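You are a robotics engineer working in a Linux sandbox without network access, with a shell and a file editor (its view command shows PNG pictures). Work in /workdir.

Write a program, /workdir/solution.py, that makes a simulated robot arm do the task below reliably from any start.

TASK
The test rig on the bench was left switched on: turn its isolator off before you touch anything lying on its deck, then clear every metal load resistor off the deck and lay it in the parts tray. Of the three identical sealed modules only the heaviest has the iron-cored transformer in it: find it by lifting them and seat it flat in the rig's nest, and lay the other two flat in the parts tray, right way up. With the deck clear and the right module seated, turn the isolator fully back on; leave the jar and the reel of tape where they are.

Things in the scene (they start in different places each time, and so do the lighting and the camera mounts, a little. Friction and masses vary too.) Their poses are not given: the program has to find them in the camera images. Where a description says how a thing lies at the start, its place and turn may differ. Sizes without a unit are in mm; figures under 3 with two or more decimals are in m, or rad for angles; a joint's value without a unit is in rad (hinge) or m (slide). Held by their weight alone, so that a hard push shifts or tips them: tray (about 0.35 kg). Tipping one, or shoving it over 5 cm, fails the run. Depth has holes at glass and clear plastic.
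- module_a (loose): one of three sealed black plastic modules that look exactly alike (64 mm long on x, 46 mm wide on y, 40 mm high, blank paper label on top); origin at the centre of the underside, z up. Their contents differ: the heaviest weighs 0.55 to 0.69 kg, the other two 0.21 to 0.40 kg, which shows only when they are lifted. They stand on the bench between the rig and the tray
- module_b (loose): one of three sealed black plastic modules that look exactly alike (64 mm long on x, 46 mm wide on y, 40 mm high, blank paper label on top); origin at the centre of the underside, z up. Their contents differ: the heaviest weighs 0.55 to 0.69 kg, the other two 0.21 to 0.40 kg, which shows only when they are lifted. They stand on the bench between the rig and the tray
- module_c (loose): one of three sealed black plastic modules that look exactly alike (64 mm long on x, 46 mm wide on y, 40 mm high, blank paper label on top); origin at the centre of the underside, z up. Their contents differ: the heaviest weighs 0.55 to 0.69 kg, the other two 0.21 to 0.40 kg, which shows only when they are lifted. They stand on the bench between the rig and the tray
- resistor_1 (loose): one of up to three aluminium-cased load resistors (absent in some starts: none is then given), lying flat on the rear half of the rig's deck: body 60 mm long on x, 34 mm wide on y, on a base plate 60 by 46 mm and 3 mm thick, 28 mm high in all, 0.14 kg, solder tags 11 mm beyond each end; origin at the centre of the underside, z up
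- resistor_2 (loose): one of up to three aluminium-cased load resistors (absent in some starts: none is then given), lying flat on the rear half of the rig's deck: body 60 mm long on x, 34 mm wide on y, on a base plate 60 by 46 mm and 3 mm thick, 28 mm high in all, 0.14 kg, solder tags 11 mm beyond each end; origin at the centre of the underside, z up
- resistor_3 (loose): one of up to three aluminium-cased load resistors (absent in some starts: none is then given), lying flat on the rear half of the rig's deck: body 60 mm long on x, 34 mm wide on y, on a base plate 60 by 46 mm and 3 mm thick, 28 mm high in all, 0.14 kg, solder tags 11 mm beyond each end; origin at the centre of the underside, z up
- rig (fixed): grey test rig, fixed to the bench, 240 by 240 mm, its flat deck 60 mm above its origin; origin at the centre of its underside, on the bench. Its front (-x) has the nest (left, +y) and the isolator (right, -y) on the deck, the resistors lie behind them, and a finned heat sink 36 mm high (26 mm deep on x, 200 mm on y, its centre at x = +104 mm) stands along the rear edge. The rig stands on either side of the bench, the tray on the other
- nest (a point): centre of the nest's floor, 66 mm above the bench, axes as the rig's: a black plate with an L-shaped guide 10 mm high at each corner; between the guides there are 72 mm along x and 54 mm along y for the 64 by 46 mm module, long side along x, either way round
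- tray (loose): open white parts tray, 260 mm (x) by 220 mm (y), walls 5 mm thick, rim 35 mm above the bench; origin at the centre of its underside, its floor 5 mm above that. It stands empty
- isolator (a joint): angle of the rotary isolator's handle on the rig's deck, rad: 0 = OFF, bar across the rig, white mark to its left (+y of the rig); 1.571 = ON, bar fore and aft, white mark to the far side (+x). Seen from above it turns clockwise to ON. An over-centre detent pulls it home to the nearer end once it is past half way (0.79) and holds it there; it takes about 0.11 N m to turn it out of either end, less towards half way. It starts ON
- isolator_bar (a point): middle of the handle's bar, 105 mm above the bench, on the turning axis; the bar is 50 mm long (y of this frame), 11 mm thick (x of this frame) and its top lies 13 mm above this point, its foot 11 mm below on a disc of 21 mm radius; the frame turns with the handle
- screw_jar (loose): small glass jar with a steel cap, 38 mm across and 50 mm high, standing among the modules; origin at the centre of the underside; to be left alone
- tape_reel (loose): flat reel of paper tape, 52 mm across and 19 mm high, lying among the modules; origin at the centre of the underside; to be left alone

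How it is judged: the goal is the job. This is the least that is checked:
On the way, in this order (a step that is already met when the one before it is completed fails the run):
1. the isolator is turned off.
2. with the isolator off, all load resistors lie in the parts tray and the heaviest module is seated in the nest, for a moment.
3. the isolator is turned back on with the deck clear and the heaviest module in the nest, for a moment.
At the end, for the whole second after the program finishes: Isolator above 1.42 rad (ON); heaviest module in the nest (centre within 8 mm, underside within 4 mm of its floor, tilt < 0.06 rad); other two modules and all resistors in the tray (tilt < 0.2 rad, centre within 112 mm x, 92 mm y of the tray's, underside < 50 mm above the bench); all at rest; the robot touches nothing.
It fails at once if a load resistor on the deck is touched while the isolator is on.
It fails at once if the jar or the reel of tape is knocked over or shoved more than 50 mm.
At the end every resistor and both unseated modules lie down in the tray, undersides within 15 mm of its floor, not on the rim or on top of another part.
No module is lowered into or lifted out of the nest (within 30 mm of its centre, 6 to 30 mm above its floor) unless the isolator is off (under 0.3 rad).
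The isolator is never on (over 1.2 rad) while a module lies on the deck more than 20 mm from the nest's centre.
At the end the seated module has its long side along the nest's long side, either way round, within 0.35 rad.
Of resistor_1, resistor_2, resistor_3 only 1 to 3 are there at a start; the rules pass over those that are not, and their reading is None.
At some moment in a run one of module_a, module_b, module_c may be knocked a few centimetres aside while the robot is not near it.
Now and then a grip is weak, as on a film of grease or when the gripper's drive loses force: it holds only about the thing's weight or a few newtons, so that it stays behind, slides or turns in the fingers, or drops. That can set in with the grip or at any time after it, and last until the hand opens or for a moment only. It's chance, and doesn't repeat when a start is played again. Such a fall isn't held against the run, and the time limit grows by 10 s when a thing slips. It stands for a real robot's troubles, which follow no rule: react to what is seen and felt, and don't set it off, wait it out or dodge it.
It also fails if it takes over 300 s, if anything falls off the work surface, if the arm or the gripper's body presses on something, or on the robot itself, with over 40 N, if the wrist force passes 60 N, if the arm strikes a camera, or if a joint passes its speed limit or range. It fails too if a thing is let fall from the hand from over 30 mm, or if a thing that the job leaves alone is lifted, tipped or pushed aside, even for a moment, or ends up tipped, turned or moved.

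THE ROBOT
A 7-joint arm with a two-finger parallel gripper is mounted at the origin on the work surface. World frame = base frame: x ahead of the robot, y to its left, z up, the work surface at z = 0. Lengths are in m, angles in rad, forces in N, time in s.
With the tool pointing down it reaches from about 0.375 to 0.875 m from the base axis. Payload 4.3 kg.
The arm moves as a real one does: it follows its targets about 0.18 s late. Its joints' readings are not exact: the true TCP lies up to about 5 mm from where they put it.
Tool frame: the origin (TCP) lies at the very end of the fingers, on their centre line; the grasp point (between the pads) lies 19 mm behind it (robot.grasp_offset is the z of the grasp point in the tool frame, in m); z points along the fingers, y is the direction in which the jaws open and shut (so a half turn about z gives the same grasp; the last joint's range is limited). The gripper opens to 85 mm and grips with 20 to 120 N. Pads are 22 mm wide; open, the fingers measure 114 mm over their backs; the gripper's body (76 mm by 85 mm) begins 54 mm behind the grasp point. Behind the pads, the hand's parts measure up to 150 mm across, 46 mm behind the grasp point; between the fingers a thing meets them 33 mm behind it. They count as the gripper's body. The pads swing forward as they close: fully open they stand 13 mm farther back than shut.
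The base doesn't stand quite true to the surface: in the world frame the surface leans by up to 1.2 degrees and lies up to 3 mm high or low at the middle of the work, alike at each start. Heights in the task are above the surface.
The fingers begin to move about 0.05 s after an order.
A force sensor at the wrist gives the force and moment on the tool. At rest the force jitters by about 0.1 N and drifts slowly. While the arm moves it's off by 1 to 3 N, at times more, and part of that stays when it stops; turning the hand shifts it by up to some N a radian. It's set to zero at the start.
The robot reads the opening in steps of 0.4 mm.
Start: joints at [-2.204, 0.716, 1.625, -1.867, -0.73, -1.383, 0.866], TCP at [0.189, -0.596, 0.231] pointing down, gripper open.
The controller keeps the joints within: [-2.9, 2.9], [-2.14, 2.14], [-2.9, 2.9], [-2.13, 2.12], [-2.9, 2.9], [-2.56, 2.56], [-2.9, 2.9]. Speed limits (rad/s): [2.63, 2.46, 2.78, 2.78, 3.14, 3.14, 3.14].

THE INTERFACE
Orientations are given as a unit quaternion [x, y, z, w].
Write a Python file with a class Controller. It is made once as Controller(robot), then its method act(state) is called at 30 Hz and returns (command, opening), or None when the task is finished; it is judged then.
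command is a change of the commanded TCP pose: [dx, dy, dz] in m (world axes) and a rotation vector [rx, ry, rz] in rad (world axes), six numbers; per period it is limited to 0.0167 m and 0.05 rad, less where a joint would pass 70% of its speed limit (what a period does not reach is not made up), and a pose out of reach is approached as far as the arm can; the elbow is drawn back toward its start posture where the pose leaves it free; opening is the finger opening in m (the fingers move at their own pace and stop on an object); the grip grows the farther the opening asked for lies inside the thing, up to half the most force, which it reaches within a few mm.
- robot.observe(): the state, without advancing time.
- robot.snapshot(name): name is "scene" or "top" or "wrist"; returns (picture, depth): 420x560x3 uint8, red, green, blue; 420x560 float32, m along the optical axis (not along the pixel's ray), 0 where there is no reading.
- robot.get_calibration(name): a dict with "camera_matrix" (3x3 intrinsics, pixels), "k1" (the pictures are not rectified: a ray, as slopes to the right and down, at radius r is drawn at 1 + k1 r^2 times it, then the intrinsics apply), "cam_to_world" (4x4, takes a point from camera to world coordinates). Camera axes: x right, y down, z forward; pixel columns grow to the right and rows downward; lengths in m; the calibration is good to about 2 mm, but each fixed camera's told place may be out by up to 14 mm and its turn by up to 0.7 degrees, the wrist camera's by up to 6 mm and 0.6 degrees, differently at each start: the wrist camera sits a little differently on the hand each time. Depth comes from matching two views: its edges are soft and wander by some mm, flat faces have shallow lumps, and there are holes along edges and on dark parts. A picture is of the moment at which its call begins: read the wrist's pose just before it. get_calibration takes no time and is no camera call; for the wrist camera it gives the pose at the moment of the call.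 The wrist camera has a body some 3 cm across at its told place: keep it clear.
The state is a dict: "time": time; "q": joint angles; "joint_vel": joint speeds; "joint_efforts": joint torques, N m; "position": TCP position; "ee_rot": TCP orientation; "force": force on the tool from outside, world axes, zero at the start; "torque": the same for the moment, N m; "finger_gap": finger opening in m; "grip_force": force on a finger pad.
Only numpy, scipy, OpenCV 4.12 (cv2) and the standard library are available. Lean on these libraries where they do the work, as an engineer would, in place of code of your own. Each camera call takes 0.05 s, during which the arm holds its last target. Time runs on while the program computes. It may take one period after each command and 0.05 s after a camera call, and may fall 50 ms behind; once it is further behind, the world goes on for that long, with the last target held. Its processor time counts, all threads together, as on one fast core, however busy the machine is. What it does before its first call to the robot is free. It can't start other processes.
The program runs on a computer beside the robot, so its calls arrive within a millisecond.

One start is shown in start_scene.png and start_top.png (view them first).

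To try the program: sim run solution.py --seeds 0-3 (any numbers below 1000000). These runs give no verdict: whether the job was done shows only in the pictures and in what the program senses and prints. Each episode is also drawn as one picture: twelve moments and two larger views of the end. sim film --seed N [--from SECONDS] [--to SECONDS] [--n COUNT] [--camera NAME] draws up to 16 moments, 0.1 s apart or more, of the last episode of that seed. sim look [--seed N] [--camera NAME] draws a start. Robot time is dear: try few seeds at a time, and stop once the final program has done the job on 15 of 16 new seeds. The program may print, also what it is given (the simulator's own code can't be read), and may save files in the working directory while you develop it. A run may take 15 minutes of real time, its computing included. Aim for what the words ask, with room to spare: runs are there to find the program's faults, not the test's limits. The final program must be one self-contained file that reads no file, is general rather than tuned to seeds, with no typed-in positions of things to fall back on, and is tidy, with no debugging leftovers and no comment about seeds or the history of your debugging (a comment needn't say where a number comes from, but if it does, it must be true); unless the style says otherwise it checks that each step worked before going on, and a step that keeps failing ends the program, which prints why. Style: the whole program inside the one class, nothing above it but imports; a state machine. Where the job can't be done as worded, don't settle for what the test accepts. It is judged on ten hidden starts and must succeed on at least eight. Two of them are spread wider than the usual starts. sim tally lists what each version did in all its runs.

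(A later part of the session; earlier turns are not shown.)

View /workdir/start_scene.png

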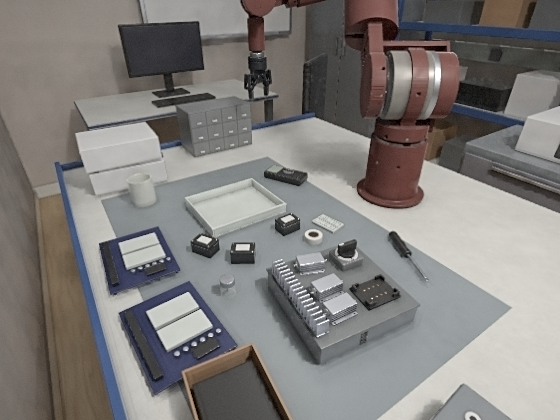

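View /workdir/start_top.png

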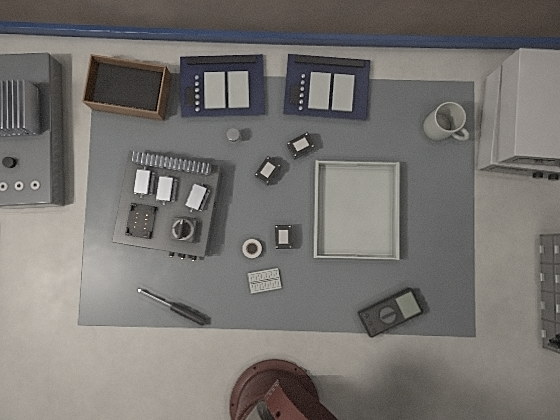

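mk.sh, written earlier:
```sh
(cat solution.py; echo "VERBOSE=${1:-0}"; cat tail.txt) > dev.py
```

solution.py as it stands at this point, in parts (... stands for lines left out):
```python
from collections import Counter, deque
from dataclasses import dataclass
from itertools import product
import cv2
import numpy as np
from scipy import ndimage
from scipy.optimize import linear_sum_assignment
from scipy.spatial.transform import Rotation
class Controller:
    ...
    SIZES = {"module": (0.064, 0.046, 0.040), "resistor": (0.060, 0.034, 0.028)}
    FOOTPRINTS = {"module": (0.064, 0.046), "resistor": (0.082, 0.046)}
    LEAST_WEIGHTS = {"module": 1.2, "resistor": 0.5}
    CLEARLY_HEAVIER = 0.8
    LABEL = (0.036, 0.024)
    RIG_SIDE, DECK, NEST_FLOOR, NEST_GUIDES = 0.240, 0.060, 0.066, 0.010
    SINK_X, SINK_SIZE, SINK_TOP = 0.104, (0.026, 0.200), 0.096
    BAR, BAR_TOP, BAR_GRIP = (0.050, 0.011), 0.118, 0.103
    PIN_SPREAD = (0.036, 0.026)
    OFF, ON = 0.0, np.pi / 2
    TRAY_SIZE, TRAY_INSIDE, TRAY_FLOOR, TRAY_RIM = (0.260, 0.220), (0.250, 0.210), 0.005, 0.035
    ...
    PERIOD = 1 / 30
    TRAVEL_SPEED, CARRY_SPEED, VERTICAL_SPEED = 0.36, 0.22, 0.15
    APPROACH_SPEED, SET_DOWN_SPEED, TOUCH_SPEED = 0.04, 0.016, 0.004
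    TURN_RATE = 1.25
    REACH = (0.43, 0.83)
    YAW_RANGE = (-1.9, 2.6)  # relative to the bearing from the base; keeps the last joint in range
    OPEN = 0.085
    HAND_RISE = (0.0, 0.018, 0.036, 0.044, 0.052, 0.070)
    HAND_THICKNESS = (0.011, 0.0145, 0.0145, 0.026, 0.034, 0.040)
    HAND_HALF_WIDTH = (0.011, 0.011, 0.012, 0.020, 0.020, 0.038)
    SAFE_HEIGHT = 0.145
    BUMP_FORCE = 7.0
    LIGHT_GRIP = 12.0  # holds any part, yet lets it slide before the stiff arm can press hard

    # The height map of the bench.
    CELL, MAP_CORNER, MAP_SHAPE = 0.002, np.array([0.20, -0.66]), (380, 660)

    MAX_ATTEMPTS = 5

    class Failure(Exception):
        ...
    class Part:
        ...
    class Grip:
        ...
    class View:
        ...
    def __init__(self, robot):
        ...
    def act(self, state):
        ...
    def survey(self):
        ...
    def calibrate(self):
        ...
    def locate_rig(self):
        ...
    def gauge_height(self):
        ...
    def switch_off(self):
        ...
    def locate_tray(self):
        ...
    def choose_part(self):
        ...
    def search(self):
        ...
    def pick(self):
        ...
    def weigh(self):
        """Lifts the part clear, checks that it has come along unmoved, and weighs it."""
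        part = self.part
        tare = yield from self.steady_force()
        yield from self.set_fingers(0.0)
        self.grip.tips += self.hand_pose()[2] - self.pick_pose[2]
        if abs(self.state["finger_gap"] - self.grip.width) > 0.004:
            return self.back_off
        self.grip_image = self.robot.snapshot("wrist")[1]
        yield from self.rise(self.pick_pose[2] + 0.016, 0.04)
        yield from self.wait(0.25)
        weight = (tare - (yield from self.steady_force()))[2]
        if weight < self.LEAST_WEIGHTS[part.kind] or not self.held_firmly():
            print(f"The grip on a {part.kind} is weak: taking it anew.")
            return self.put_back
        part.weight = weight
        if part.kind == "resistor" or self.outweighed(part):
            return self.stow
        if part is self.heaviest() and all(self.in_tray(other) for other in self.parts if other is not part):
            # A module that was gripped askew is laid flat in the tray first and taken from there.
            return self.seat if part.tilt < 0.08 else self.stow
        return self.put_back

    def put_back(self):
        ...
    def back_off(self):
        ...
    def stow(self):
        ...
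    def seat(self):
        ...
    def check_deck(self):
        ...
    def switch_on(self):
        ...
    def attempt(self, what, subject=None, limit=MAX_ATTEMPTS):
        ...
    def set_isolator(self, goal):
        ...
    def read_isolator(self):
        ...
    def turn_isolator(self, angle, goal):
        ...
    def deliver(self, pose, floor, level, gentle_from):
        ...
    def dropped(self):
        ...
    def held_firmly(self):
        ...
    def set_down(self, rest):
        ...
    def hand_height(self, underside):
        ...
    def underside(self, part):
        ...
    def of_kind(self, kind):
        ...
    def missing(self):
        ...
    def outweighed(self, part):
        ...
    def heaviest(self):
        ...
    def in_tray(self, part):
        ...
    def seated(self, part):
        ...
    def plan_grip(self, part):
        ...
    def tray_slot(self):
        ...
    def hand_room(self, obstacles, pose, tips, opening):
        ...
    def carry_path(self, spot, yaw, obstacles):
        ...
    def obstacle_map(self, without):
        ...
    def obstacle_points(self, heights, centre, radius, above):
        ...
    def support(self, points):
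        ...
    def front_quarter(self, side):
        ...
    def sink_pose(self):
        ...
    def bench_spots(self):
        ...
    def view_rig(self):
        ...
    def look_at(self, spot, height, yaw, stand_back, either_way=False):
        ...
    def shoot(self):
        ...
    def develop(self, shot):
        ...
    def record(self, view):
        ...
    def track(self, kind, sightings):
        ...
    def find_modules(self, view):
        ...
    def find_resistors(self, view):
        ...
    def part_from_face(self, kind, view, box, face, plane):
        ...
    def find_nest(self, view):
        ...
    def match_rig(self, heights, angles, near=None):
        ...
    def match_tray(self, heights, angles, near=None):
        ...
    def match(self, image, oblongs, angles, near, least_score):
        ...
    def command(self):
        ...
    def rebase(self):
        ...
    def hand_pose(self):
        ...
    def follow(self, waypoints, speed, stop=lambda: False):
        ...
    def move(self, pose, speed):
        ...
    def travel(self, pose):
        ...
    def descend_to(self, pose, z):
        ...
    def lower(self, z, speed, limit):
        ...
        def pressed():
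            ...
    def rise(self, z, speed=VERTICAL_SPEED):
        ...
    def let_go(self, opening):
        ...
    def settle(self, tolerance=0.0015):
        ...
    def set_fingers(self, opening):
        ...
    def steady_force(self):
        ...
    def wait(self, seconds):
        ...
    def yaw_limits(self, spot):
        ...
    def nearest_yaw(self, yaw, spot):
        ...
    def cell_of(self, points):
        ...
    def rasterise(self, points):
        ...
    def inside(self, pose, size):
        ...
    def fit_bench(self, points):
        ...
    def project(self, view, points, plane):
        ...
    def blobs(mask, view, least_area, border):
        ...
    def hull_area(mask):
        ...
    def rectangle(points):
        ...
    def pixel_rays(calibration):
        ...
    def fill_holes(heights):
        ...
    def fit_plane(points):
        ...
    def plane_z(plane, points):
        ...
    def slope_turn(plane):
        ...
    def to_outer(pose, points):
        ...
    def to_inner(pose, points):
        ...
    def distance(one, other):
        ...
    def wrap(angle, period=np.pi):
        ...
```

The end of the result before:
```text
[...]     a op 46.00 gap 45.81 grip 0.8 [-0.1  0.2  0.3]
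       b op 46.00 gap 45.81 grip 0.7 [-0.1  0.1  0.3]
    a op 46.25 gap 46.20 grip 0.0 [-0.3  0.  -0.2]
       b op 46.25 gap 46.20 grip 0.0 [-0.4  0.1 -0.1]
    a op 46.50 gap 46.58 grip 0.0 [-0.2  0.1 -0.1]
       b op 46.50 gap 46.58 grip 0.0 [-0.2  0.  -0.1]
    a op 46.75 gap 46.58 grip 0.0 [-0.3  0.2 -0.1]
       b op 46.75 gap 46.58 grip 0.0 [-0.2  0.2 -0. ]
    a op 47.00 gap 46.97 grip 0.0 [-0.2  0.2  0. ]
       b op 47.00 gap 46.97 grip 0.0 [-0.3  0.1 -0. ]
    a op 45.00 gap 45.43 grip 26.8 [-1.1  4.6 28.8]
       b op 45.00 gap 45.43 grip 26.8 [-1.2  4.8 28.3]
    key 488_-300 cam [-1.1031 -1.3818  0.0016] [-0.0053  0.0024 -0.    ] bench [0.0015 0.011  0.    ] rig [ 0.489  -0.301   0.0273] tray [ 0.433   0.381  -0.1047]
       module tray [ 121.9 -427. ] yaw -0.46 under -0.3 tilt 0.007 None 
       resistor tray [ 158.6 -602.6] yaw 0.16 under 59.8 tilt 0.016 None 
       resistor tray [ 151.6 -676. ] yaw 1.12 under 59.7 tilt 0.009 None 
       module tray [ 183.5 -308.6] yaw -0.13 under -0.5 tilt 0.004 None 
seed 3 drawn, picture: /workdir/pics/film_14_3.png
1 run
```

```bash
cd /workdir; cat > ed.py <<'E'
import re
s=open('solution.py').read()
def rep(a,b):
    global s
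    assert s.count(a)>=1,a
    s=s.replace(a,b)
def fn(name,new):
    global s
    m=re.search(r'    def %s\(.*?(?=\n    (def |# ---|@))'%name,s,re.S);assert m,name
    s=s[:m.start()]+new.strip('\n')+'\n'+s[m.end():]
def save(): open('solution.py','w').write(s)
E
python3 - <<'E'
from ed import *
rep("""        yield from self.set_fingers(0.0)
        self.grip.tips""","""        yield from self.close_softly()
        self.grip.tips""")
rep("""        yield from self.rise(self.pick_pose[2] + 0.016, 0.04)
        yield from self.wait(0.25)
""","""        yield from self.rise(self.pick_pose[2] + 0.016, 0.04)
        self.opening = 0.0
        yield from self.wait(0.3)
""")
fn('set_down','''
    def close_softly(self):
        """Takes a light grip; a hard one would press the part down, as the pads swing forward."""
        self.opening = self.grip.width + 0.002
        yield from self.wait(0.2)
        while self.state["grip_force"] < self.LIGHT_GRIP / 2 and self.opening > self.grip.width - 0.006:
            self.opening -= 0.00016
            yield
        yield from self.wait(0.1)

    def set_down(self, rest):
        """Eases the grip, and lowers the hand until the part is felt to stand, about at z = rest."""
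        if self.state["grip_force"] > 2 * self.LIGHT_GRIP:
            self.opening = self.state["finger_gap"] + 0.0002
            for _ in range(3):
                yield from self.wait(0.16)
                self.opening += 0.9 * (self.state["grip_force"] - self.LIGHT_GRIP) / self.GRIP_STIFFNESS
        yield from self.lower(rest - 0.003, self.SET_DOWN_SPEED, self.BUMP_FORCE)
''')
rep("    LIGHT_GRIP = 12.0","    GRIP_STIFFNESS = 53e3  # N per m of ordered opening, as the grip is eased\n    LIGHT_GRIP = 13.0")
save()
E
sh mk.sh 1; time sim run dev.py --seeds 3
```

```text
seed 3: ran (155.27 s, 1.51 s of it while the program computed)
  peaks (forces smoothed over 0.04 s; joint_speed as a share of its limit): {'wrist_N': 25.95, 'joint_speed': 0.66}
  printed:
    uid 17347513
    0.0 survey (pk 0)
    0.1 calibrate (pk 0)
    6.2 locate_rig (pk 2)
    9.1 gauge_height (pk 2)
    10.2    iso 1.5665456470566426 [ 0.4329 -0.3635]
    12.6    slow settle 1.5 [ 0.4329 -0.3635  0.1291  0.0524] [ 0.0202 -0.1914 -0.0675 -0.4516] [-1.3   0.53  0.96 -2.02 -0.56 -0.89 -0.09]
    15.8    touch 9.8 mm above goal
    21.6 switch_off (pk 21)
    22.7    iso 0.012270194310971316 [ 0.432  -0.3627]
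    22.7 locate_tray (pk 2)
    29.4 pick (pk 3)
    34.4 weigh (pk 2) 4 module [ 0.5825  0.0554 -0.2253] 0.0396 0.01 None [0.0 0.000 0.013 0.062 sc 0.0080]
    36.9 put_back (pk 13) 4 module [ 0.5825  0.0554 -0.2253] 0.0396 0.01 3.42 
    37.8    touch 17.7 mm above goal
    37.8 back_off (pk 10)
    38.7 pick (pk 11)
    43.5 weigh (pk 2) 0 module [ 0.5096 -0.0564 -0.5463] 0.0396 0.01 None [0.0 0.000 0.013 0.062 sc 0.0080]
    46.0 put_back (pk 16) 0 module [ 0.5096 -0.0564 -0.5463] 0.0396 0.01 2.78 
    47.8    touch 2.7 mm above goal
    47.8 back_off (pk 19)
    48.7 pick (pk 13)
    54.9    slow settle 1.4 [ 0.5927 -0.1069  0.0073 -0.5236] [-1.201   0.2277 -0.791   0.4725] [-0.69  0.8   0.83 -1.97 -0.84 -0.78  1.16]
    54.9 weigh (pk 2) 3 module [ 0.5927 -0.1069 -0.5236] 0.0397 0.00 None [0.0 0.000 0.013 0.062 sc 0.0067]
    57.4 put_back (pk 10) 3 module [ 0.5927 -0.1069 -0.5236] 0.0397 0.00 6.6 
    58.1    touch 18.9 mm above goal
    58.1 back_off (pk 8)
    59.0 pick (pk 19)
    64.3 weigh (pk 3) 0 module [ 0.5097 -0.0558 -0.5653] 0.0397 0.00 2.78 [0.0 0.000 0.013 0.062 sc 0.0080]
    66.9 stow (pk 14) 0 module [ 0.5097 -0.0558 -0.5653] 0.0397 0.00 2.59 
    72.8    touch 13.7 mm above goal
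    75.0 pick (pk 21)
    80.7 weigh (pk 2) 4 module [ 0.5596  0.1273 -0.2432] 0.0397 0.01 3.42 [0.0 0.000 0.013 0.062 sc 0.0080]
    83.2 stow (pk 10) 4 module [ 0.5596  0.1273 -0.2432] 0.0397 0.01 3.41 
    88.2    touch 13.5 mm above goal
    90.6 pick (pk 17)
    96.3 weigh (pk 3) 2 resistor [ 0.512  -0.3052  1.0226] 0.0879 0.01 None [0.0 0.000 0.008 0.050 sc 0.0080]
    98.9 stow (pk 16) 2 resistor [ 0.512  -0.3052  1.0226] 0.0879 0.01 1.69 
    106.3    touch 2.5 mm above goal
    108.8 pick (pk 30)
    114.1 weigh (pk 3) 1 resistor [ 0.5276 -0.2335  0.0879] 0.0879 0.00 None [0.0 0.000 0.008 0.050 sc 0.0080]
    116.6 stow (pk 9) 1 resistor [ 0.5276 -0.2335  0.0879] 0.0879 0.00 1.41 
    123.2    touch 2.0 mm above goal
    125.7 pick (pk 31)
    131.9 weigh (pk 3) 3 module [ 0.5927 -0.106  -0.5181] 0.0398 0.01 6.6 [0.0 0.000 0.013 0.062 sc 0.0061]
    134.4 seat (pk 10) 3 module [ 0.5927 -0.106  -0.5181] 0.0398 0.01 6.63 
    139.5    slow settle 2.0 [ 0.4344 -0.2475  0.0909  0.0319] [ 0.8472  0.5052  0.2907 -0.0852] [-0.68  0.5   0.34 -2.05 -0.28 -0.65 -0.18]
    140.2    touch 20.3 mm above goal
    142.8 check_deck (pk 14)
    143.8 switch_on (pk 2)
    145.1    iso -0.02355427000455701 [ 0.4323 -0.364 ]
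    153.7    iso 1.5542663064518023 [ 0.4331 -0.3638]
    Done at 154 s. Module weights in N: 2.6, 6.6, 3.4
    key 488_-300 cam [-1.0837 -1.3874  1.2452] [-0.0052  0.0024 -0.    ] bench [0.0013 0.011  0.    ] rig [ 0.489  -0.301   0.0319] tray [ 0.435  0.383 -0.096]
       module tray [-72.9  49.2] yaw -1.57 under 4.9 tilt 0.007 2.59 
       resistor tray [ 73.1 -49.1] yaw 1.57 under 4.8 tilt 0.007 1.41 
       resistor tray [-72.6 -48.3] yaw 1.53 under 4.6 tilt 0.009 1.69 
       module nest [ 1.3 -0.2] yaw -0.00 under 66.0 tilt 0.002 6.63 
       module tray [75.2 50.2] yaw -1.56 under 4.8 tilt 0.004 3.41 
seed 3 drawn, picture: /workdir/pics/film_15_3.png
1 run

real	2m41.912s
user	0m0.031s
sys	0m0.005s
```

```bash
cd /workdir; cat > tr.py <<'E'
import numpy as np,glob,os,sys
np.set_printoptions(suppress=True,precision=2,linewidth=170)
D=np.loadtxt(max(glob.glob('data/tr_*'),key=os.path.getmtime) if sys.argv[1]=='last' else 'data/tr_%s.txt'%sys.argv[1])
a=list(map(float,sys.argv[2:]))
for a,b in zip(a[::2],a[1::2]):
    for r in D[(D[:,0]>a)&(D[:,0]<b)]:print('%.2f'%r[0],r[[3,7]]*1e3,(r[5:7]-r[1:3])*1e3,r[9:12],'op %.2f gap %.2f grip %.1f'%(r[-1]*1e3,r[12]*1e3,r[13]))
    print()
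E
python3 tr.py last 36.85 38 57.35 58.3 104.8 106.5
```

View /workdir/pics/film_15_3.png

```text
36.88 [23.22 23.05] [-1.1  -0.64] [-0.49  0.22 -3.35] op 45.24 gap 45.04 grip 63.6
36.96 [23.22 23.05] [-1.09 -0.62] [-0.51  0.17 -3.31] op 45.24 gap 45.04 grip 63.7
36.99 [23.22 23.03] [-1.15 -0.63] [-0.46  0.07 -3.39] op 45.24 gap 45.04 grip 63.6
37.02 [23.22 23.04] [-1.12 -0.66] [-0.76  0.31 -3.39] op 45.24 gap 45.04 grip 63.7
37.06 [23.22 23.01] [-1.16 -0.64] [-0.36  0.2  -3.31] op 45.24 gap 45.04 grip 63.7
37.09 [23.22 22.97] [-1.17 -0.65] [-0.38  0.22 -3.42] op 46.11 gap 45.04 grip 63.7
37.12 [23.22 22.87] [-1.25 -0.65] [-0.43  0.24 -3.32] op 46.11 gap 45.04 grip 63.7
37.16 [23.22 22.77] [-1.33 -0.59] [-0.35  0.28 -3.23] op 46.11 gap 45.81 grip 15.3
37.19 [23.22 22.73] [-1.34 -0.55] [-0.31  0.37 -0.23] op 46.11 gap 46.20 grip 0.0
37.23 [23.22 22.65] [-1.37 -0.55] [-0.51  0.31 -0.37] op 46.11 gap 46.20 grip 0.0
37.26 [23.22 22.58] [-1.45 -0.49] [-0.4   0.17 -0.24] op 45.93 gap 46.20 grip 2.8
37.29 [23.22 22.6 ] [-1.44 -0.42] [-0.09 -0.34  0.36] op 45.93 gap 46.20 grip 2.7
37.33 [23.22 22.56] [-1.45 -0.35] [-0.41 -1.22  1.55] op 45.93 gap 46.20 grip 4.2
37.36 [23.22 22.55] [-1.46 -0.3 ] [-0.23 -1.17  1.57] op 45.93 gap 46.20 grip 4.7
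37.39 [23.22 22.55] [-1.47 -0.2 ] [-0.35 -0.74  1.03] op 45.93 gap 46.20 grip 4.7
37.42 [23.2  22.57] [-1.43 -0.23] [-0.6  -1.02  0.71] op 45.79 gap 46.20 grip 4.7
37.46 [23.04 22.57] [-1.43 -0.17] [-1.18 -0.71  0.41] op 45.79 gap 46.20 grip 4.7
37.49 [22.66 22.62] [-1.3  -0.14] [-0.93  0.25 -1.22] op 45.79 gap 45.81 grip 6.6
37.52 [22.16 22.68] [-1.11 -0.14] [-0.35  0.18 -3.19] op 45.79 gap 45.81 grip 7.2
37.56 [21.62 22.76] [-0.93 -0.15] [-0.32  0.22 -3.16] op 45.79 gap 45.81 grip 7.2
37.59 [21.09 22.75] [-0.81 -0.15] [-0.4   0.   -3.28] op 45.79 gap 45.81 grip 7.2
37.62 [20.56 22.67] [-0.78 -0.09] [-0.36  0.13 -3.31] op 45.79 gap 45.81 grip 7.2
37.66 [20.02 22.54] [-0.79  0.  ] [-0.15 -1.75  3.29] op 45.79 gap 45.81 grip 7.5
37.69 [19.49 22.35] [-0.85  0.06] [ 0.08 -1.79  4.47] op 45.79 gap 45.81 grip 6.8
37.73 [18.96 22.04] [-1.01  0.13] [ 0.12 -1.66  3.57] op 45.79 gap 45.81 grip 5.7
37.76 [18.42 21.68] [-1.23  0.25] [ 0.58 -1.4   3.13] op 45.79 gap 45.81 grip 4.9
37.79 [21.26 21.26] [-1.44  0.38] [ 1.02 -2.31  9.87] op 62.00 gap 45.81 grip 5.4
37.83 [21.26 20.86] [-1.45  0.32] [-0.26  1.39 10.74] op 62.00 gap 45.81 grip 5.5
37.86 [21.26 20.38] [-1.54  0.12] [-1.56 -0.43 -0.39] op 62.00 gap 47.35 grip 0.0
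37.89 [21.26 20.  ] [-1.58 -0.04] [-0.39  0.47  0.07] op 62.00 gap 51.98 grip 0.0
37.92 [21.26 19.8 ] [-1.66 -0.24] [-0.4   0.06 -0.18] op 62.00 gap 56.59 grip 0.0
37.96 [21.26 19.74] [-1.74 -0.36] [-0.31  0.07 -0.02] op 62.00 gap 60.83 grip 0.0
37.99 [21.26 19.71] [-1.76 -0.4 ] [-0.38  0.17  0.18] op 62.00 gap 61.98 grip 0.0

57.38 [23.35 23.42] [-0.6  -0.02] [-0.54  0.17 -6.92] op 45.24 gap 45.04 grip 64.9
57.46 [23.35 23.04] [-0.83  0.17] [-0.4   0.09 -6.62] op 45.24 gap 45.04 grip 64.9
57.49 [23.35 22.96] [-0.86  0.19] [-0.12 -0.04 -6.57] op 45.24 gap 45.04 grip 64.9
57.52 [23.35 22.82] [-0.99  0.28] [-0.34  0.01 -6.74] op 45.24 gap 45.04 grip 64.9
57.56 [23.35 22.69] [-1.18  0.38] [-0.45  0.38 -6.74] op 45.24 gap 45.04 grip 64.9
57.59 [23.35 22.62] [-1.39  0.41] [-0.44  0.35 -6.6 ] op 46.13 gap 45.04 grip 64.9
57.62 [23.35 22.55] [-1.48  0.49] [-0.55  0.09 -6.52] op 46.13 gap 45.04 grip 64.9
57.66 [23.35 22.5 ] [-1.61  0.53] [-0.35  0.1  -6.53] op 46.13 gap 45.81 grip 14.7
57.69 [23.35 22.53] [-1.62  0.57] [-0.09 -0.06 -0.05] op 46.13 gap 46.20 grip 0.0
57.73 [23.35 22.54] [-1.61  0.6 ] [-0.3  -0.03 -0.01] op 46.13 gap 46.20 grip 0.0
57.76 [23.35 22.57] [-1.65  0.58] [ 0.22  1.54 -1.91] op 45.92 gap 46.20 grip 0.8
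57.79 [23.35 22.61] [-1.59  0.62] [-0.57  0.01 -0.03] op 45.92 gap 46.20 grip 0.0
57.83 [23.35 22.65] [-1.54  0.66] [-1.6  -1.54  0.16] op 45.92 gap 45.81 grip 0.9
57.86 [23.35 22.65] [-1.52  0.69] [-1.28 -0.38 -0.9 ] op 45.92 gap 45.81 grip 1.9
57.89 [23.35 22.66] [-1.49  0.72] [-1.37  0.63 -2.18] op 45.92 gap 45.81 grip 2.0
57.92 [23.32 22.68] [-1.43  0.6 ] [-0.83  0.83 -3.61] op 45.73 gap 45.81 grip 2.0
57.96 [23.16 22.73] [-1.27  0.54] [-1.    0.64 -3.65] op 45.73 gap 45.81 grip 1.9
57.99 [22.79 22.8 ] [-1.13  0.38] [-0.64  0.66 -3.98] op 45.73 gap 45.81 grip 5.2
58.02 [22.28 22.78] [-1.04  0.3 ] [-0.72 -0.05 -6.49] op 45.73 gap 45.81 grip 5.9
58.06 [21.75 22.77] [-0.96  0.31] [-1.17  0.51 -4.18] op 45.73 gap 45.81 grip 6.2
58.09 [22.73 22.73] [-0.94  0.25] [-3.5   1.35  6.87] op 62.00 gap 45.81 grip 7.4
58.12 [22.73 22.68] [-0.9   0.24] [-4.38  3.29 17.8 ] op 62.00 gap 45.81 grip 8.5
58.16 [22.73 22.55] [-0.9   0.21] [-0.75  0.12 -0.11] op 62.00 gap 47.35 grip 0.0
58.19 [22.73 22.43] [-0.84  0.11] [-0.33  0.29  0.35] op 62.00 gap 51.59 grip 0.0
58.23 [22.73 22.25] [-0.87  0.06] [-0.45  0.11  0.32] op 62.00 gap 56.59 grip 0.0
58.26 [22.73 22.15] [-0.87  0.16] [-0.35  0.31 -0.01] op 62.00 gap 60.83 grip 0.0
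58.29 [22.73 22.07] [-0.9   0.11] [-0.3   0.34 -0.  ] op 62.00 gap 61.98 grip 0.0

104.83 [19.61 20.47] [-0.44  0.12] [-0.92 -0.33 -1.32] op 0.00 gap 32.72 grip 61.6
104.86 [19.61 20.39] [-0.57  0.19] [-0.75 -0.36 -1.37] op 0.00 gap 32.72 grip 61.6
104.89 [19.61 20.24] [-0.68  0.16] [-0.84 -0.36 -1.39] op 0.00 gap 32.72 grip 61.6
104.92 [19.61 20.05] [-0.74  0.07] [-0.73 -0.48 -1.38] op 32.92 gap 32.72 grip 61.6
104.96 [19.61 19.85] [-0.84 -0.02] [-0.47 -0.46 -1.17] op 32.92 gap 32.72 grip 61.6
104.99 [19.61 19.65] [-0.91 -0.15] [-0.87 -0.28 -1.43] op 32.92 gap 32.72 grip 61.6
105.03 [19.61 19.41] [-1.03 -0.26] [-0.63 -0.52 -1.37] op 32.92 gap 32.72 grip 61.6
105.06 [19.61 19.25] [-1.13 -0.41] [-0.74 -0.38 -1.44] op 32.92 gap 32.72 grip 61.6
105.09 [19.61 19.09] [-1.18 -0.46] [-0.84 -0.63 -1.47] op 33.75 gap 32.72 grip 61.6
105.12 [19.61 19.  ] [-1.23 -0.49] [-0.7  -0.27 -1.46] op 33.75 gap 32.72 grip 61.6
105.16 [19.61 18.93] [-1.23 -0.54] [-0.63 -0.58 -1.5 ] op 33.75 gap 33.49 grip 26.7
105.19 [19.61 18.88] [-1.27 -0.54] [-0.68 -0.74 -1.4 ] op 33.75 gap 33.88 grip 11.7
105.22 [19.61 18.86] [-1.25 -0.58] [-0.71 -0.6  -1.04] op 33.75 gap 33.88 grip 10.6
105.26 [19.61 18.84] [-1.3  -0.56] [-0.71 -0.49 -1.27] op 33.71 gap 33.88 grip 10.5
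105.29 [19.61 18.84] [-1.27 -0.56] [-0.73 -0.48 -1.42] op 33.71 gap 33.88 grip 10.5
105.33 [19.61 18.84] [-1.3 -0.6] [-0.75 -0.49 -1.34] op 33.71 gap 33.88 grip 10.5
105.36 [19.61 18.87] [-1.24 -0.57] [-0.6  -0.6  -1.42] op 33.71 gap 33.88 grip 10.5
105.39 [19.61 18.83] [-1.29 -0.6 ] [-0.75 -0.63 -1.42] op 33.71 gap 33.88 grip 10.5
105.42 [19.58 18.88] [-1.27 -0.52] [-0.82 -0.37 -1.32] op 33.67 gap 33.88 grip 10.5
105.46 [19.42 18.85] [-1.28 -0.58] [-0.65 -0.51 -1.46] op 33.67 gap 33.88 grip 10.5
105.49 [19.05 18.84] [-1.3  -0.59] [-0.73 -0.59 -1.27] op 33.67 gap 33.88 grip 10.5
105.53 [18.54 18.85] [-1.3  -0.55] [-0.66 -0.58 -1.33] op 33.67 gap 33.88 grip 10.5
105.56 [18.01 18.85] [-1.28 -0.53] [-0.67 -0.49 -1.45] op 33.67 gap 33.88 grip 10.5
105.59 [17.47 18.85] [-1.29 -0.6 ] [-0.66 -0.39 -1.13] op 33.67 gap 33.88 grip 10.5
105.62 [16.94 18.77] [-1.32 -0.59] [-0.81 -0.52 -1.21] op 33.67 gap 33.88 grip 10.5
105.66 [16.41 18.6 ] [-1.38 -0.68] [-0.6  -0.62 -1.21] op 33.67 gap 33.88 grip 10.5
105.69 [15.87 18.33] [-1.42 -0.68] [-0.76 -0.68 -1.14] op 33.67 gap 33.88 grip 10.5
105.72 [15.34 17.98] [-1.34 -0.58] [-0.85 -0.54 -1.34] op 33.67 gap 33.88 grip 10.5
105.76 [14.81 17.53] [-1.14 -0.52] [-0.7  -0.51 -1.27] op 33.67 gap 33.88 grip 10.5
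105.79 [14.27 16.97] [-1.06 -0.47] [-0.71 -0.96 -1.29] op 33.67 gap 33.88 grip 10.5
105.83 [13.74 16.41] [-0.89 -0.54] [-0.69 -0.63 -1.5 ] op 33.67 gap 33.88 grip 10.5
105.86 [13.21 15.84] [-0.84 -0.57] [-0.7  -0.76 -1.54] op 33.67 gap 33.88 grip 10.5
105.89 [12.67 15.23] [-0.85 -0.62] [-0.88 -0.59 -1.34] op 33.67 gap 33.88 grip 10.5
105.92 [12.14 14.62] [-0.89 -0.64] [-0.85 -0.52 -1.42] op 33.67 gap 33.88 grip 10.5
105.96 [11.61 14.02] [-0.87 -0.67] [-1.05 -0.56 -1.21] op 33.67 gap 33.88 grip 10.5
105.99 [11.07 13.44] [-0.91 -0.63] [-0.61 -0.26 -1.33] op 33.67 gap 33.88 grip 10.5
106.03 [10.54 12.93] [-0.82 -0.58] [-0.77 -0.35 -1.29] op 33.67 gap 33.88 grip 10.5
106.06 [10.01 12.4 ] [-0.74 -0.52] [-0.95 -0.27 -1.27] op 33.67 gap 33.88 grip 10.5
106.09 [ 9.47 11.94] [-0.64 -0.42] [-1.02 -0.52 -1.1 ] op 33.67 gap 33.88 grip 10.5
106.12 [ 8.94 11.46] [-0.53 -0.36] [-1.08 -0.63 -1.17] op 33.67 gap 33.88 grip 10.5
106.16 [ 8.41 11.01] [-0.46 -0.27] [-0.92 -0.73 -1.4 ] op 33.67 gap 33.88 grip 10.5
106.19 [ 7.87 10.53] [-0.42 -0.2 ] [-0.93 -0.69 -1.38] op 33.67 gap 33.88 grip 10.5
106.22 [ 7.36 10.05] [-0.34 -0.13] [-0.87 -0.81 -0.88] op 33.67 gap 33.88 grip 10.5
106.26 [6.94 9.54] [-0.32 -0.08] [-0.56 -0.71 -1.02] op 33.67 gap 33.88 grip 10.6
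106.29 [9.12 9.12] [-0.27 -0.06] [-5.93 -1.34 28.6 ] op 44.00 gap 33.88 grip 14.3
106.33 [9.12 8.69] [-0.29 -0.13] [-7.11  1.87 29.26] op 44.00 gap 33.88 grip 14.5
106.36 [9.12 8.3 ] [-0.21 -0.13] [-1.09 -0.75 -0.34] op 44.00 gap 35.03 grip 0.0
106.39 [9.12 7.99] [-0.13 -0.13] [-0.53 -0.28  0.62] op 44.00 gap 39.65 grip 0.0
106.42 [9.12 7.83] [-0.09 -0.17] [-0.53 -0.68  0.11] op 44.00 gap 43.50 grip 0.0
106.46 [9.12 7.74] [-0.13 -0.2 ] [-0.99 -0.67  0.02] op 44.00 gap 43.89 grip 0.0
106.49 [9.12 7.76] [-0.12 -0.2 ] [-1.17 -0.47  0.02] op 44.00 gap 43.89 grip 0.0
```

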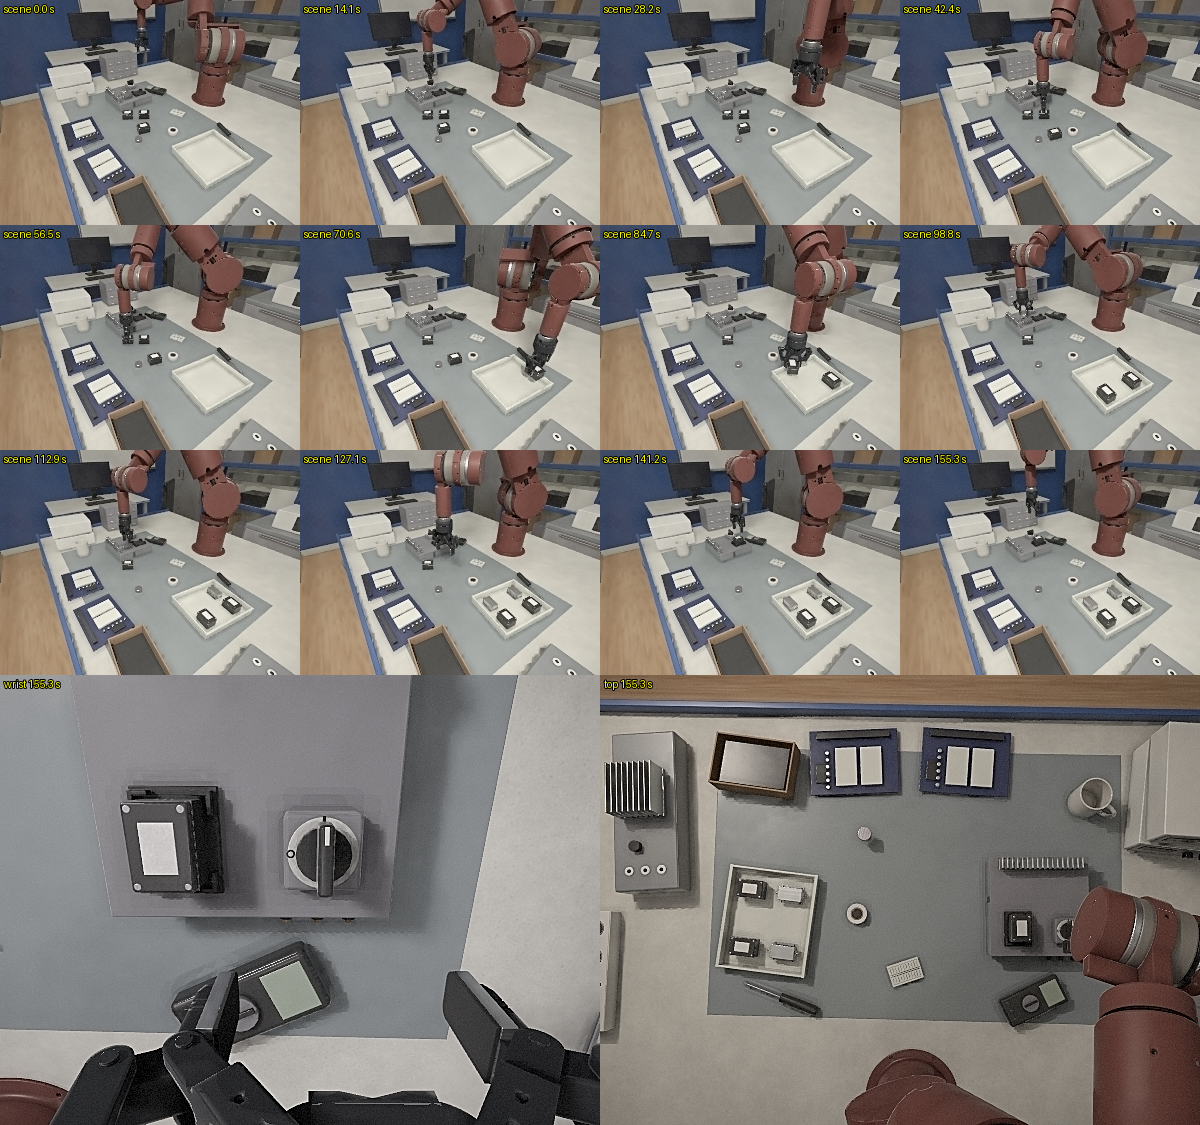

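```bash
cd /workdir; python3 - <<'E'
from ed import *
fn('set_down','''
    def set_down(self, rest):
        """Eases the grip, and lowers the hand until the part is felt to stand, about at z = rest."""
        if self.state["grip_force"] > 2 * self.LIGHT_GRIP:
            self.opening = self.state["finger_gap"] + 0.0002
            for _ in range(45):
                if self.state["grip_force"] < 1.7 * self.LIGHT_GRIP:
                    break
                self.opening += 0.00004
                yield
        if not (yield from self.lower(rest + 0.002, self.SET_DOWN_SPEED, self.BUMP_FORCE)):
            yield from self.lower(rest - 0.003, self.TOUCH_SPEED, 3.0)
''')
rep("    GRIP_STIFFNESS = 53e3  # N per m of ordered opening, as the grip is eased\n","")
save()
t=open('tail.txt').read().replace("""s.say('   touch %.1f mm above goal'%((s.target[2]-z)*1e3))""","""s.say('   touch %.1f mm above goal v=%.3f grip %.0f'%((s.target[2]-z)*1e3,v,s.state['grip_force']), 'EARLY' if v>.005 else '')""").replace("'FIRM','slow',","'FIRM','EARLY',");open('tail.txt','w').write(t)
E
sh mk.sh 1; time sim run dev.py --seeds 0-2
```

```text
seed 0: ran (162.54 s, 1.52 s of it while the program computed)
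  peaks (forces smoothed over 0.04 s; joint_speed as a share of its limit): {'wrist_N': 25.59, 'joint_speed': 0.73}
  printed:
    uid 17534353
    0.0 survey (pk 0)
    0.0 calibrate (pk 0)
    8.4 locate_rig (pk 6)
    11.5 gauge_height (pk 6)
    13.6    iso 1.602040266387597 [0.4452 0.2433]
    16.4    slow settle 1.9 [ 0.4452  0.2433  0.1294 -0.1405] [-1.0873  0.3759 -0.5504  2.253 ] [ 0.02  0.42  0.74 -2.1  -0.38 -0.77  1.14]
    19.9    touch 8.3 mm above goal v=0.004 grip 5 
    21.8    slow settle 1.4 [ 0.4452  0.2433  0.1237 -0.1717] [ 0.0614 -0.3404  0.4011 -1.2033] [ 0.06  0.43  0.69 -2.1  -0.38 -0.75  1.16]
    26.7 switch_off (pk 27)
    27.8    iso -0.006089850464684243 [0.445  0.2442]
    27.8 locate_tray (pk 6)
    33.3 pick (pk 7)
    36.1    slow settle 1.6 [ 0.4182 -0.1466  0.1494  0.1937] [1.2685 1.7895 0.4997 4.543 ] [-0.48  0.33  0.32 -2.12 -0.16 -0.73 -0.25]
    38.9    slow settle 1.9 [ 0.4429 -0.1435  0.0507  0.2165] [-0.3336 -0.2979  0.1171 -1.0323] [-0.36  0.57  0.19 -2.11 -0.21 -0.51 -0.22]
    40.5 weigh (pk 19) 2 module [ 0.4429 -0.1435 -1.3543] 0.0395 0.01 None [1.6 0.000 0.013 0.080 sc 0.0049]
    43.0 put_back (pk 12) 2 module [ 0.4429 -0.1435 -1.3543] 0.0395 0.01 3.46 
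    45.3    touch 3.0 mm above goal v=0.004 grip 19 
    45.3 back_off (pk 5)
    46.2 pick (pk 23)
    51.7 weigh (pk 6) 3 module [ 0.6553 -0.1467  1.1117] 0.0394 0.01 None [0.0 0.000 0.013 0.062 sc 0.0080]
    54.2 put_back (pk 11) 3 module [ 0.6553 -0.1467  1.1117] 0.0394 0.01 6.22 
    56.6    touch 3.0 mm above goal v=0.004 grip 18 
    56.6 back_off (pk 8)
    57.4 pick (pk 14)
    62.1 weigh (pk 7) 4 module [0.5653 0.0233 1.2999] 0.0393 0.01 None [0.0 0.000 0.013 0.062 sc 0.0080]
    64.6 stow (pk 20) 4 module [0.5653 0.0233 1.2999] 0.0393 0.01 2.28 
    71.2    touch 2.4 mm above goal v=0.004 grip 19 
    73.5 pick (pk 20)
    78.9 weigh (pk 7) 2 module [ 0.4433 -0.1435 -1.3376] 0.0395 0.01 3.46 [1.6 0.000 0.013 0.080 sc 0.0049]
    81.3 stow (pk 16) 2 module [ 0.4433 -0.1435 -1.3376] 0.0395 0.01 3.47 
    87.8    touch 2.4 mm above goal v=0.004 grip 18 
    90.0 pick (pk 11)
    96.0 weigh (pk 6) 1 resistor [0.5323 0.2718 0.1844] 0.0874 0.01 None [0.0 0.000 0.008 0.050 sc 0.0080]
    98.6 stow (pk 13) 1 resistor [0.5323 0.2718 0.1844] 0.0874 0.01 1.69 
    106.7    touch 1.8 mm above goal v=0.004 grip 20 
    109.1 pick (pk 8)
    114.9 weigh (pk 8) 0 resistor [ 0.5651  0.3563 -0.151 ] 0.0875 0.01 None [0.0 0.000 0.008 0.050 sc 0.0080]
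    117.4 stow (pk 5) 0 resistor [ 0.5651  0.3563 -0.151 ] 0.0875 0.01 1.54 
    125.5    touch 1.7 mm above goal v=0.004 grip 19 
    127.8 pick (pk 15)
    133.0 weigh (pk 8) 3 module [ 0.6559 -0.1461  1.1143] 0.0394 0.01 6.22 [0.0 0.000 0.013 0.062 sc 0.0080]
    135.5 seat (pk 10) 3 module [ 0.6559 -0.1461  1.1143] 0.0394 0.01 6.48 
    141.8    slow settle 1.9 [ 0.4642  0.3566  0.0895 -0.1405] [ 0.1454  0.7172 -0.3272 -0.1552] [ 0.1   0.62  0.87 -1.97 -0.61 -0.85  1.45]
    144.0    touch 3.2 mm above goal v=0.004 grip 19 
    146.5 check_deck (pk 24)
    147.7 switch_on (pk 4)
    148.9    iso -0.002400573406597495 [0.4455 0.2437]
    153.2    slow settle 2.1 [0.4455 0.2437 0.1237 1.4327] [ 1.5383  0.8619  0.4204 -1.7883] [ 0.01  0.43  0.75 -2.11 -0.4  -0.76 -0.41]
    155.9    slow settle 1.9 [0.4455 0.2437 0.1007 1.4327] [1.1726 2.6404 0.5514 1.0915] [ 0.1   0.47  0.64 -2.1  -0.41 -0.7  -0.42]
    161.0    iso 1.5623250776834636 [0.4455 0.2434]
    Done at 161 s. Module weights in N: 3.5, 6.5, 2.3
    key 510_294 cam [ 2.1352 -3.4535  2.7611] [-0.0109  0.0015 -0.    ] bench [0.0045 0.0193 0.    ] rig [ 0.511   0.295  -0.1405] tray [ 0.543  -0.333   0.0873]
       resistor tray [75.4 49.5] yaw 1.56 under 4.4 tilt 0.005 1.54 
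       resistor tray [-72.2  48.6] yaw -1.57 under 4.3 tilt 0.003 1.69 
       module tray [ 75.4 -46.4] yaw -1.52 under 4.6 tilt 0.017 3.47 
       module nest [-0.  -0.1] yaw -0.01 under 65.4 tilt 0.003 6.48 
       module tray [-73.6 -47. ] yaw -1.56 under 4.4 tilt 0.007 2.28 
seed 1: stopped at 163.59 s: the program stopped with an error, or used up its computing time (163.59 s, 1.49 s of it while the program computed)
  peaks (forces smoothed over 0.04 s; joint_speed as a share of its limit): {'wrist_N': 20.69, 'joint_speed': 0.66}
  printed:
    Traceback (most recent call last):
      File "/workdir/dev.py", line 1067, in act
        pickle.dump((s.trace,s.shots,cal,keep),open('/workdir/data/run_%s.pkl'%key,'wb'))
        ~~~~~~~~~~~^^^^^^^^^^^^^^^^^^^^^^^^^^^^^^^^^^^^^^^^^^^^^^^^^^^^^^^^^^^^^^^^^^^^^^
    OSError: [Errno 27] File too large
    uid 17534565
    0.0 survey (pk 0)
    0.0 calibrate (pk 0)
    6.3 locate_rig (pk 4)
    9.2 gauge_height (pk 5)
    10.6    iso 1.567297374208588 [ 0.4513 -0.3692]
    13.7    slow settle 2.2 [ 0.4513 -0.3692  0.1291  0.1571] [-1.6388  1.0952 -1.3591  0.9078] [-1.29  0.56  0.97 -1.97 -0.58 -0.93 -0.17]
    16.8    touch 10.2 mm above goal v=0.004 grip 6 
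    23.1 switch_off (pk 21)
    24.2    iso -0.019661893623837967 [ 0.45  -0.369]
    24.2 locate_tray (pk 5)
    30.9 pick (pk 4)
    35.5 weigh (pk 4) 4 module [ 0.5711  0.0079 -0.7116] 0.0395 0.01 None [0.0 0.000 0.013 0.062 sc 0.0080]
    38.0 put_back (pk 13) 4 module [ 0.5711  0.0079 -0.7116] 0.0395 0.01 6.33 
    40.5    touch 3.0 mm above goal v=0.004 grip 19 
    40.5 back_off (pk 17)
    41.4 pick (pk 26)
    47.1    slow settle 1.7 [ 0.5202 -0.0975  0.0498 -0.0854] [ 0.9729  0.8764 -0.6333  0.1417] [-0.61  0.6   0.68 -2.12 -0.63 -0.64  0.59]
    48.6 weigh (pk 3) 0 module [ 0.5202 -0.0975 -0.0854] 0.0395 0.01 None [0.0 0.000 0.013 0.062 sc 0.0080]
    51.2 stow (pk 16) 0 module [ 0.5202 -0.0975 -0.0854] 0.0395 0.01 2.46 
    58.4    touch 2.2 mm above goal v=0.004 grip 18 
    60.8 pick (pk 9)
    67.1 weigh (pk 5) 5 module [ 0.707  -0.0242 -0.5115] 0.0394 0.01 None [0.0 0.000 0.013 0.062 sc 0.0080]
    69.6 stow (pk 5) 5 module [ 0.707  -0.0242 -0.5115] 0.0394 0.01 3.82 
    75.2    slow settle 1.9 [0.6542 0.301  0.0231 1.5446] [ 0.8615 -0.2222  0.3042 -1.8237] [-0.27  1.12  1.33 -1.67 -1.12 -1.31 -0.26]
    77.6    touch 1.2 mm above goal v=0.004 grip 18 
    79.7 search (pk 6)
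    81.9 pick (pk 5)
    86.1 weigh (pk 4) 1 resistor [ 0.5337 -0.2289  0.1818] 0.0875 0.01 None [0.0 0.000 0.008 0.050 sc 0.0080]
    88.6 stow (pk 14) 1 resistor [ 0.5337 -0.2289  0.1818] 0.0875 0.01 1.67 
    95.1    touch 2.0 mm above goal v=0.004 grip 24 
    97.7 pick (pk 5)
    103.5 weigh (pk 5) 2 resistor [ 0.544  -0.2975  0.199 ] 0.0875 0.01 None [0.0 0.000 0.008 0.046 sc 0.0060]
    106.0 stow (pk 5) 2 resistor [ 0.544  -0.2975  0.199 ] 0.0875 0.01 1.36 
    113.0    touch 1.0 mm above goal v=0.004 grip 20 
    115.0 pick (pk 16)
    121.1 weigh (pk 6) 3 resistor [ 0.5509 -0.3596  0.2612] 0.0876 0.01 None [0.0 0.000 0.008 0.050 sc 0.0080]
    123.7 stow (pk 5) 3 resistor [ 0.5509 -0.3596  0.2612] 0.0876 0.01 1.55 
    131.2    touch 1.6 mm above goal v=0.004 grip 20 
    133.3 pick (pk 14)
    138.3    slow settle 2.2 [0.535  0.065  0.0496 2.4678] [ 2.6263 -0.5998  0.9267 -2.7627] [-0.36  0.62  0.75 -2.11 -0.68 -0.68 -1.61]
    140.3 weigh (pk 5) 4 module [ 0.535   0.065  -0.6738] 0.0395 0.01 6.33 [0.0 0.000 0.013 0.062 sc 0.0080]
    142.7 seat (pk 15) 4 module [ 0.535   0.065  -0.6738] 0.0395 0.01 6.14 
    147.8    slow settle 1.5 [ 0.4395 -0.2545  0.0922  0.142 ] [-0.3013  0.031  -0.0985 -0.3024] [-0.56  0.54  0.17 -1.97 -0.15 -0.66 -0.43]
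    150.3    touch 3.2 mm above goal v=0.004 grip 21 
    152.7 check_deck (pk 23)
    153.8 switch_on (pk 4)
    155.0    iso -0.026911567388008484 [ 0.4501 -0.3694]
    163.5    iso 1.5619059210950201 [ 0.4506 -0.3698]
    Done at 164 s. Module weights in N: 2.5, 6.1, 3.8
    key 490_-303 cam [1.3159 3.0684 0.8295] [-0.0033  0.0025 -0.    ] bench [0.0011 0.0113 0.    ] rig [ 0.491 -0.303  0.142] tray [ 0.579   0.255  -0.0262]
       module tray [-74.1  46.1] yaw -1.57 under 4.7 tilt 0.002 2.46 
       resistor tray [-74.5 -49. ] yaw 1.57 under 4.4 tilt 0.011 1.67 
       resistor tray [ 72.5 -47.7] yaw -1.55 under 4.2 tilt 0.011 1.36 
       resistor tray [ -0.1 -50.6] yaw -1.57 under 4.4 tilt 0.009 1.55 
       module nest [-1.1  0.3] yaw -0.02 under 65.8 tilt 0.007 6.14 
       module tray [74.1 48.6] yaw -1.57 under 4.6 tilt 0.006 3.82 
seed 2: ran (157.16 s, 1.51 s of it while the program computed)
  peaks (forces smoothed over 0.04 s; joint_speed as a share of its limit): {'wrist_N': 38.37, 'joint_speed': 0.7}
  printed:
    uid 17534476
    0.0 survey (pk 0)
    0.0 calibrate (pk 0)
    8.3 locate_rig (pk 2)
    10.8 gauge_height (pk 2)
    13.0    slow settle 1.4 [ 0.3961  0.2461  0.208  -0.1047] [ 0.9991 -1.2759 -0.0746 -2.8275] [-0.    0.22  0.79 -2.12 -0.18 -0.88  1.01]
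    13.0    iso 1.591653871557261 [0.4286 0.2431]
    15.3    slow settle 1.5 [ 0.4286  0.2431  0.1293 -0.1047] [ 0.2271  0.0881 -0.2286 -0.0998] [ 0.14  0.41  0.6  -2.11 -0.32 -0.72  1.05]
    17.6    touch 13.9 mm above goal v=0.004 grip 4 
    23.4 switch_off (pk 23)
    24.6    iso 0.010365089541615968 [0.4277 0.2444]
    24.6 locate_tray (pk 2)
    30.8 pick (pk 3)
    36.6 weigh (pk 3) 3 module [ 0.5504 -0.0945  0.646 ] 0.0400 0.01 None [0.0 0.000 0.013 0.062 sc 0.0080]
    39.1 put_back (pk 18) 3 module [ 0.5504 -0.0945  0.646 ] 0.0400 0.01 6.31 
    41.5    touch 3.0 mm above goal v=0.004 grip 20 
    41.5 back_off (pk 23)
    42.3 pick (pk 34)
    47.2    slow settle 1.9 [ 0.6351 -0.0421  0.0573  1.5515] [ 0.4967 -0.4561  0.2696 -1.0532] [-0.84  0.94  1.3  -1.93 -1.   -1.15 -0.67]
    48.8 weigh (pk 3) 4 module [ 0.6351 -0.0421  1.5515] 0.0398 0.01 None [0.0 0.000 0.013 0.062 sc 0.0080]
    51.3 stow (pk 5) 4 module [ 0.6351 -0.0421  1.5515] 0.0398 0.01 3.6 
    55.5    slow settle 1.8 [ 0.463  -0.3222  0.0737  1.4312] [-2.0193  0.4504 -1.0754  0.1656] [-1.35  0.71  1.16 -2.12 -0.85 -0.92 -1.11]
    58.4    touch 4.0 mm above goal v=0.004 grip 18 
    60.7 pick (pk 26)
    68.0    slow settle 2.0 [0.462  0.0178 0.0149 2.4912] [ 4.5292  0.2061  1.1784 -1.0252] [ 0.04  0.66  0.13 -2.11 -0.19 -0.4  -2.17]
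    68.0 weigh (pk 7) 2 module [ 0.462   0.0178 -0.6504] 0.0398 0.01 None [0.0 0.000 0.013 0.062 sc 0.0080]
    70.5 stow (pk 17) 2 module [ 0.462   0.0178 -0.6504] 0.0398 0.01 2.43 
    75.0    slow settle 1.9 [ 0.6096 -0.3428  0.0756  1.4312] [-0.3083 -0.2222 -0.0246  0.0674] [-1.    0.85  0.91 -1.62 -0.75 -1.07 -1.3 ]
    77.9    touch 4.6 mm above goal v=0.004 grip 20 
    80.1 pick (pk 21)
    85.5 weigh (pk 3) 1 resistor [ 0.5209  0.2685 -0.3951] 0.0881 0.01 None [0.0 0.000 0.008 0.050 sc 0.0080]
    88.1 stow (pk 15) 1 resistor [ 0.5209  0.2685 -0.3951] 0.0881 0.01 1.6 
    95.5    touch 3.6 mm above goal v=0.004 grip 20 
    97.7 pick (pk 15)
    103.8 weigh (pk 3) 0 resistor [ 0.537   0.3642 -0.0015] 0.0881 0.01 None [0.0 0.000 0.008 0.050 sc 0.0080]
    106.3 stow (pk 5) 0 resistor [ 0.537   0.3642 -0.0015] 0.0881 0.01 1.52 
    113.9    touch 3.2 mm above goal v=0.004 grip 20 
    116.0 pick (pk 15)
    121.5    slow settle 1.6 [ 0.5504 -0.0928  0.0575  0.6278] [0.9823 0.7408 0.0818 1.2123] [-0.82  0.69  1.01 -2.11 -0.82 -0.82  0.08]
    123.7 weigh (pk 2) 3 module [ 0.5504 -0.0928  0.6278] 0.0398 0.01 6.31 [0.0 0.000 0.013 0.062 sc 0.0080]
    126.2 seat (pk 10) 3 module [ 0.5504 -0.0928  0.6278] 0.0398 0.01 6.22 
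    133.4    touch 3.7 mm above goal v=0.004 grip 18 
    135.7 check_deck (pk 16)
    137.1 switch_on (pk 2)
    138.4    iso -0.017969080244064073 [0.4278 0.2432]
    142.1    slow settle 1.6 [0.4278 0.2432 0.1292 1.4631] [-0.8632  0.6786 -0.0495  1.7815] [ 0.12  0.41  0.63 -2.12 -0.33 -0.72 -0.5 ]
    146.0    iso 0.024096348122064515 [0.4281 0.2437]
    149.0    slow settle 2.1 [0.4281 0.2437 0.1294 1.4211] [1.0949 0.9506 0.5844 2.1959] [ 0.21  0.42  0.52 -2.08 -0.28 -0.72 -0.52]
    155.6    iso 1.5974028374024152 [0.4282 0.2429]
    Done at 156 s. Module weights in N: 2.4, 6.2, 3.6
    key 493_294 cam [ 5.046  -0.7514 -2.9392] [ 0.0028 -0.0008  0.    ] bench [0.0043 0.0189 0.    ] rig [ 0.493   0.295  -0.1256] tray [ 0.543  -0.285  -0.1396]
       resistor tray [ 0.2 49.6] yaw -1.55 under 4.5 tilt 0.012 1.52 
       resistor tray [71.4 48.7] yaw 1.56 under 4.6 tilt 0.005 1.6 
       module tray [ 74.7 -43.7] yaw -1.55 under 5.0 tilt 0.003 2.43 
       module nest [1.7 1.5] yaw -0.00 under 66.3 tilt 0.004 6.22 
       module tray [-106.3  -19.9] yaw 1.56 under 4.9 tilt 0.005 3.6 
seed 0 drawn, picture: /workdir/pics/film_18_0.png
seed 1 drawn, picture: /workdir/pics/film_18_1.png
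seed 2 drawn, picture: /workdir/pics/film_18_2.png
3 run

real	2m50.713s
user	0m0.038s
sys	0m0.005s
```

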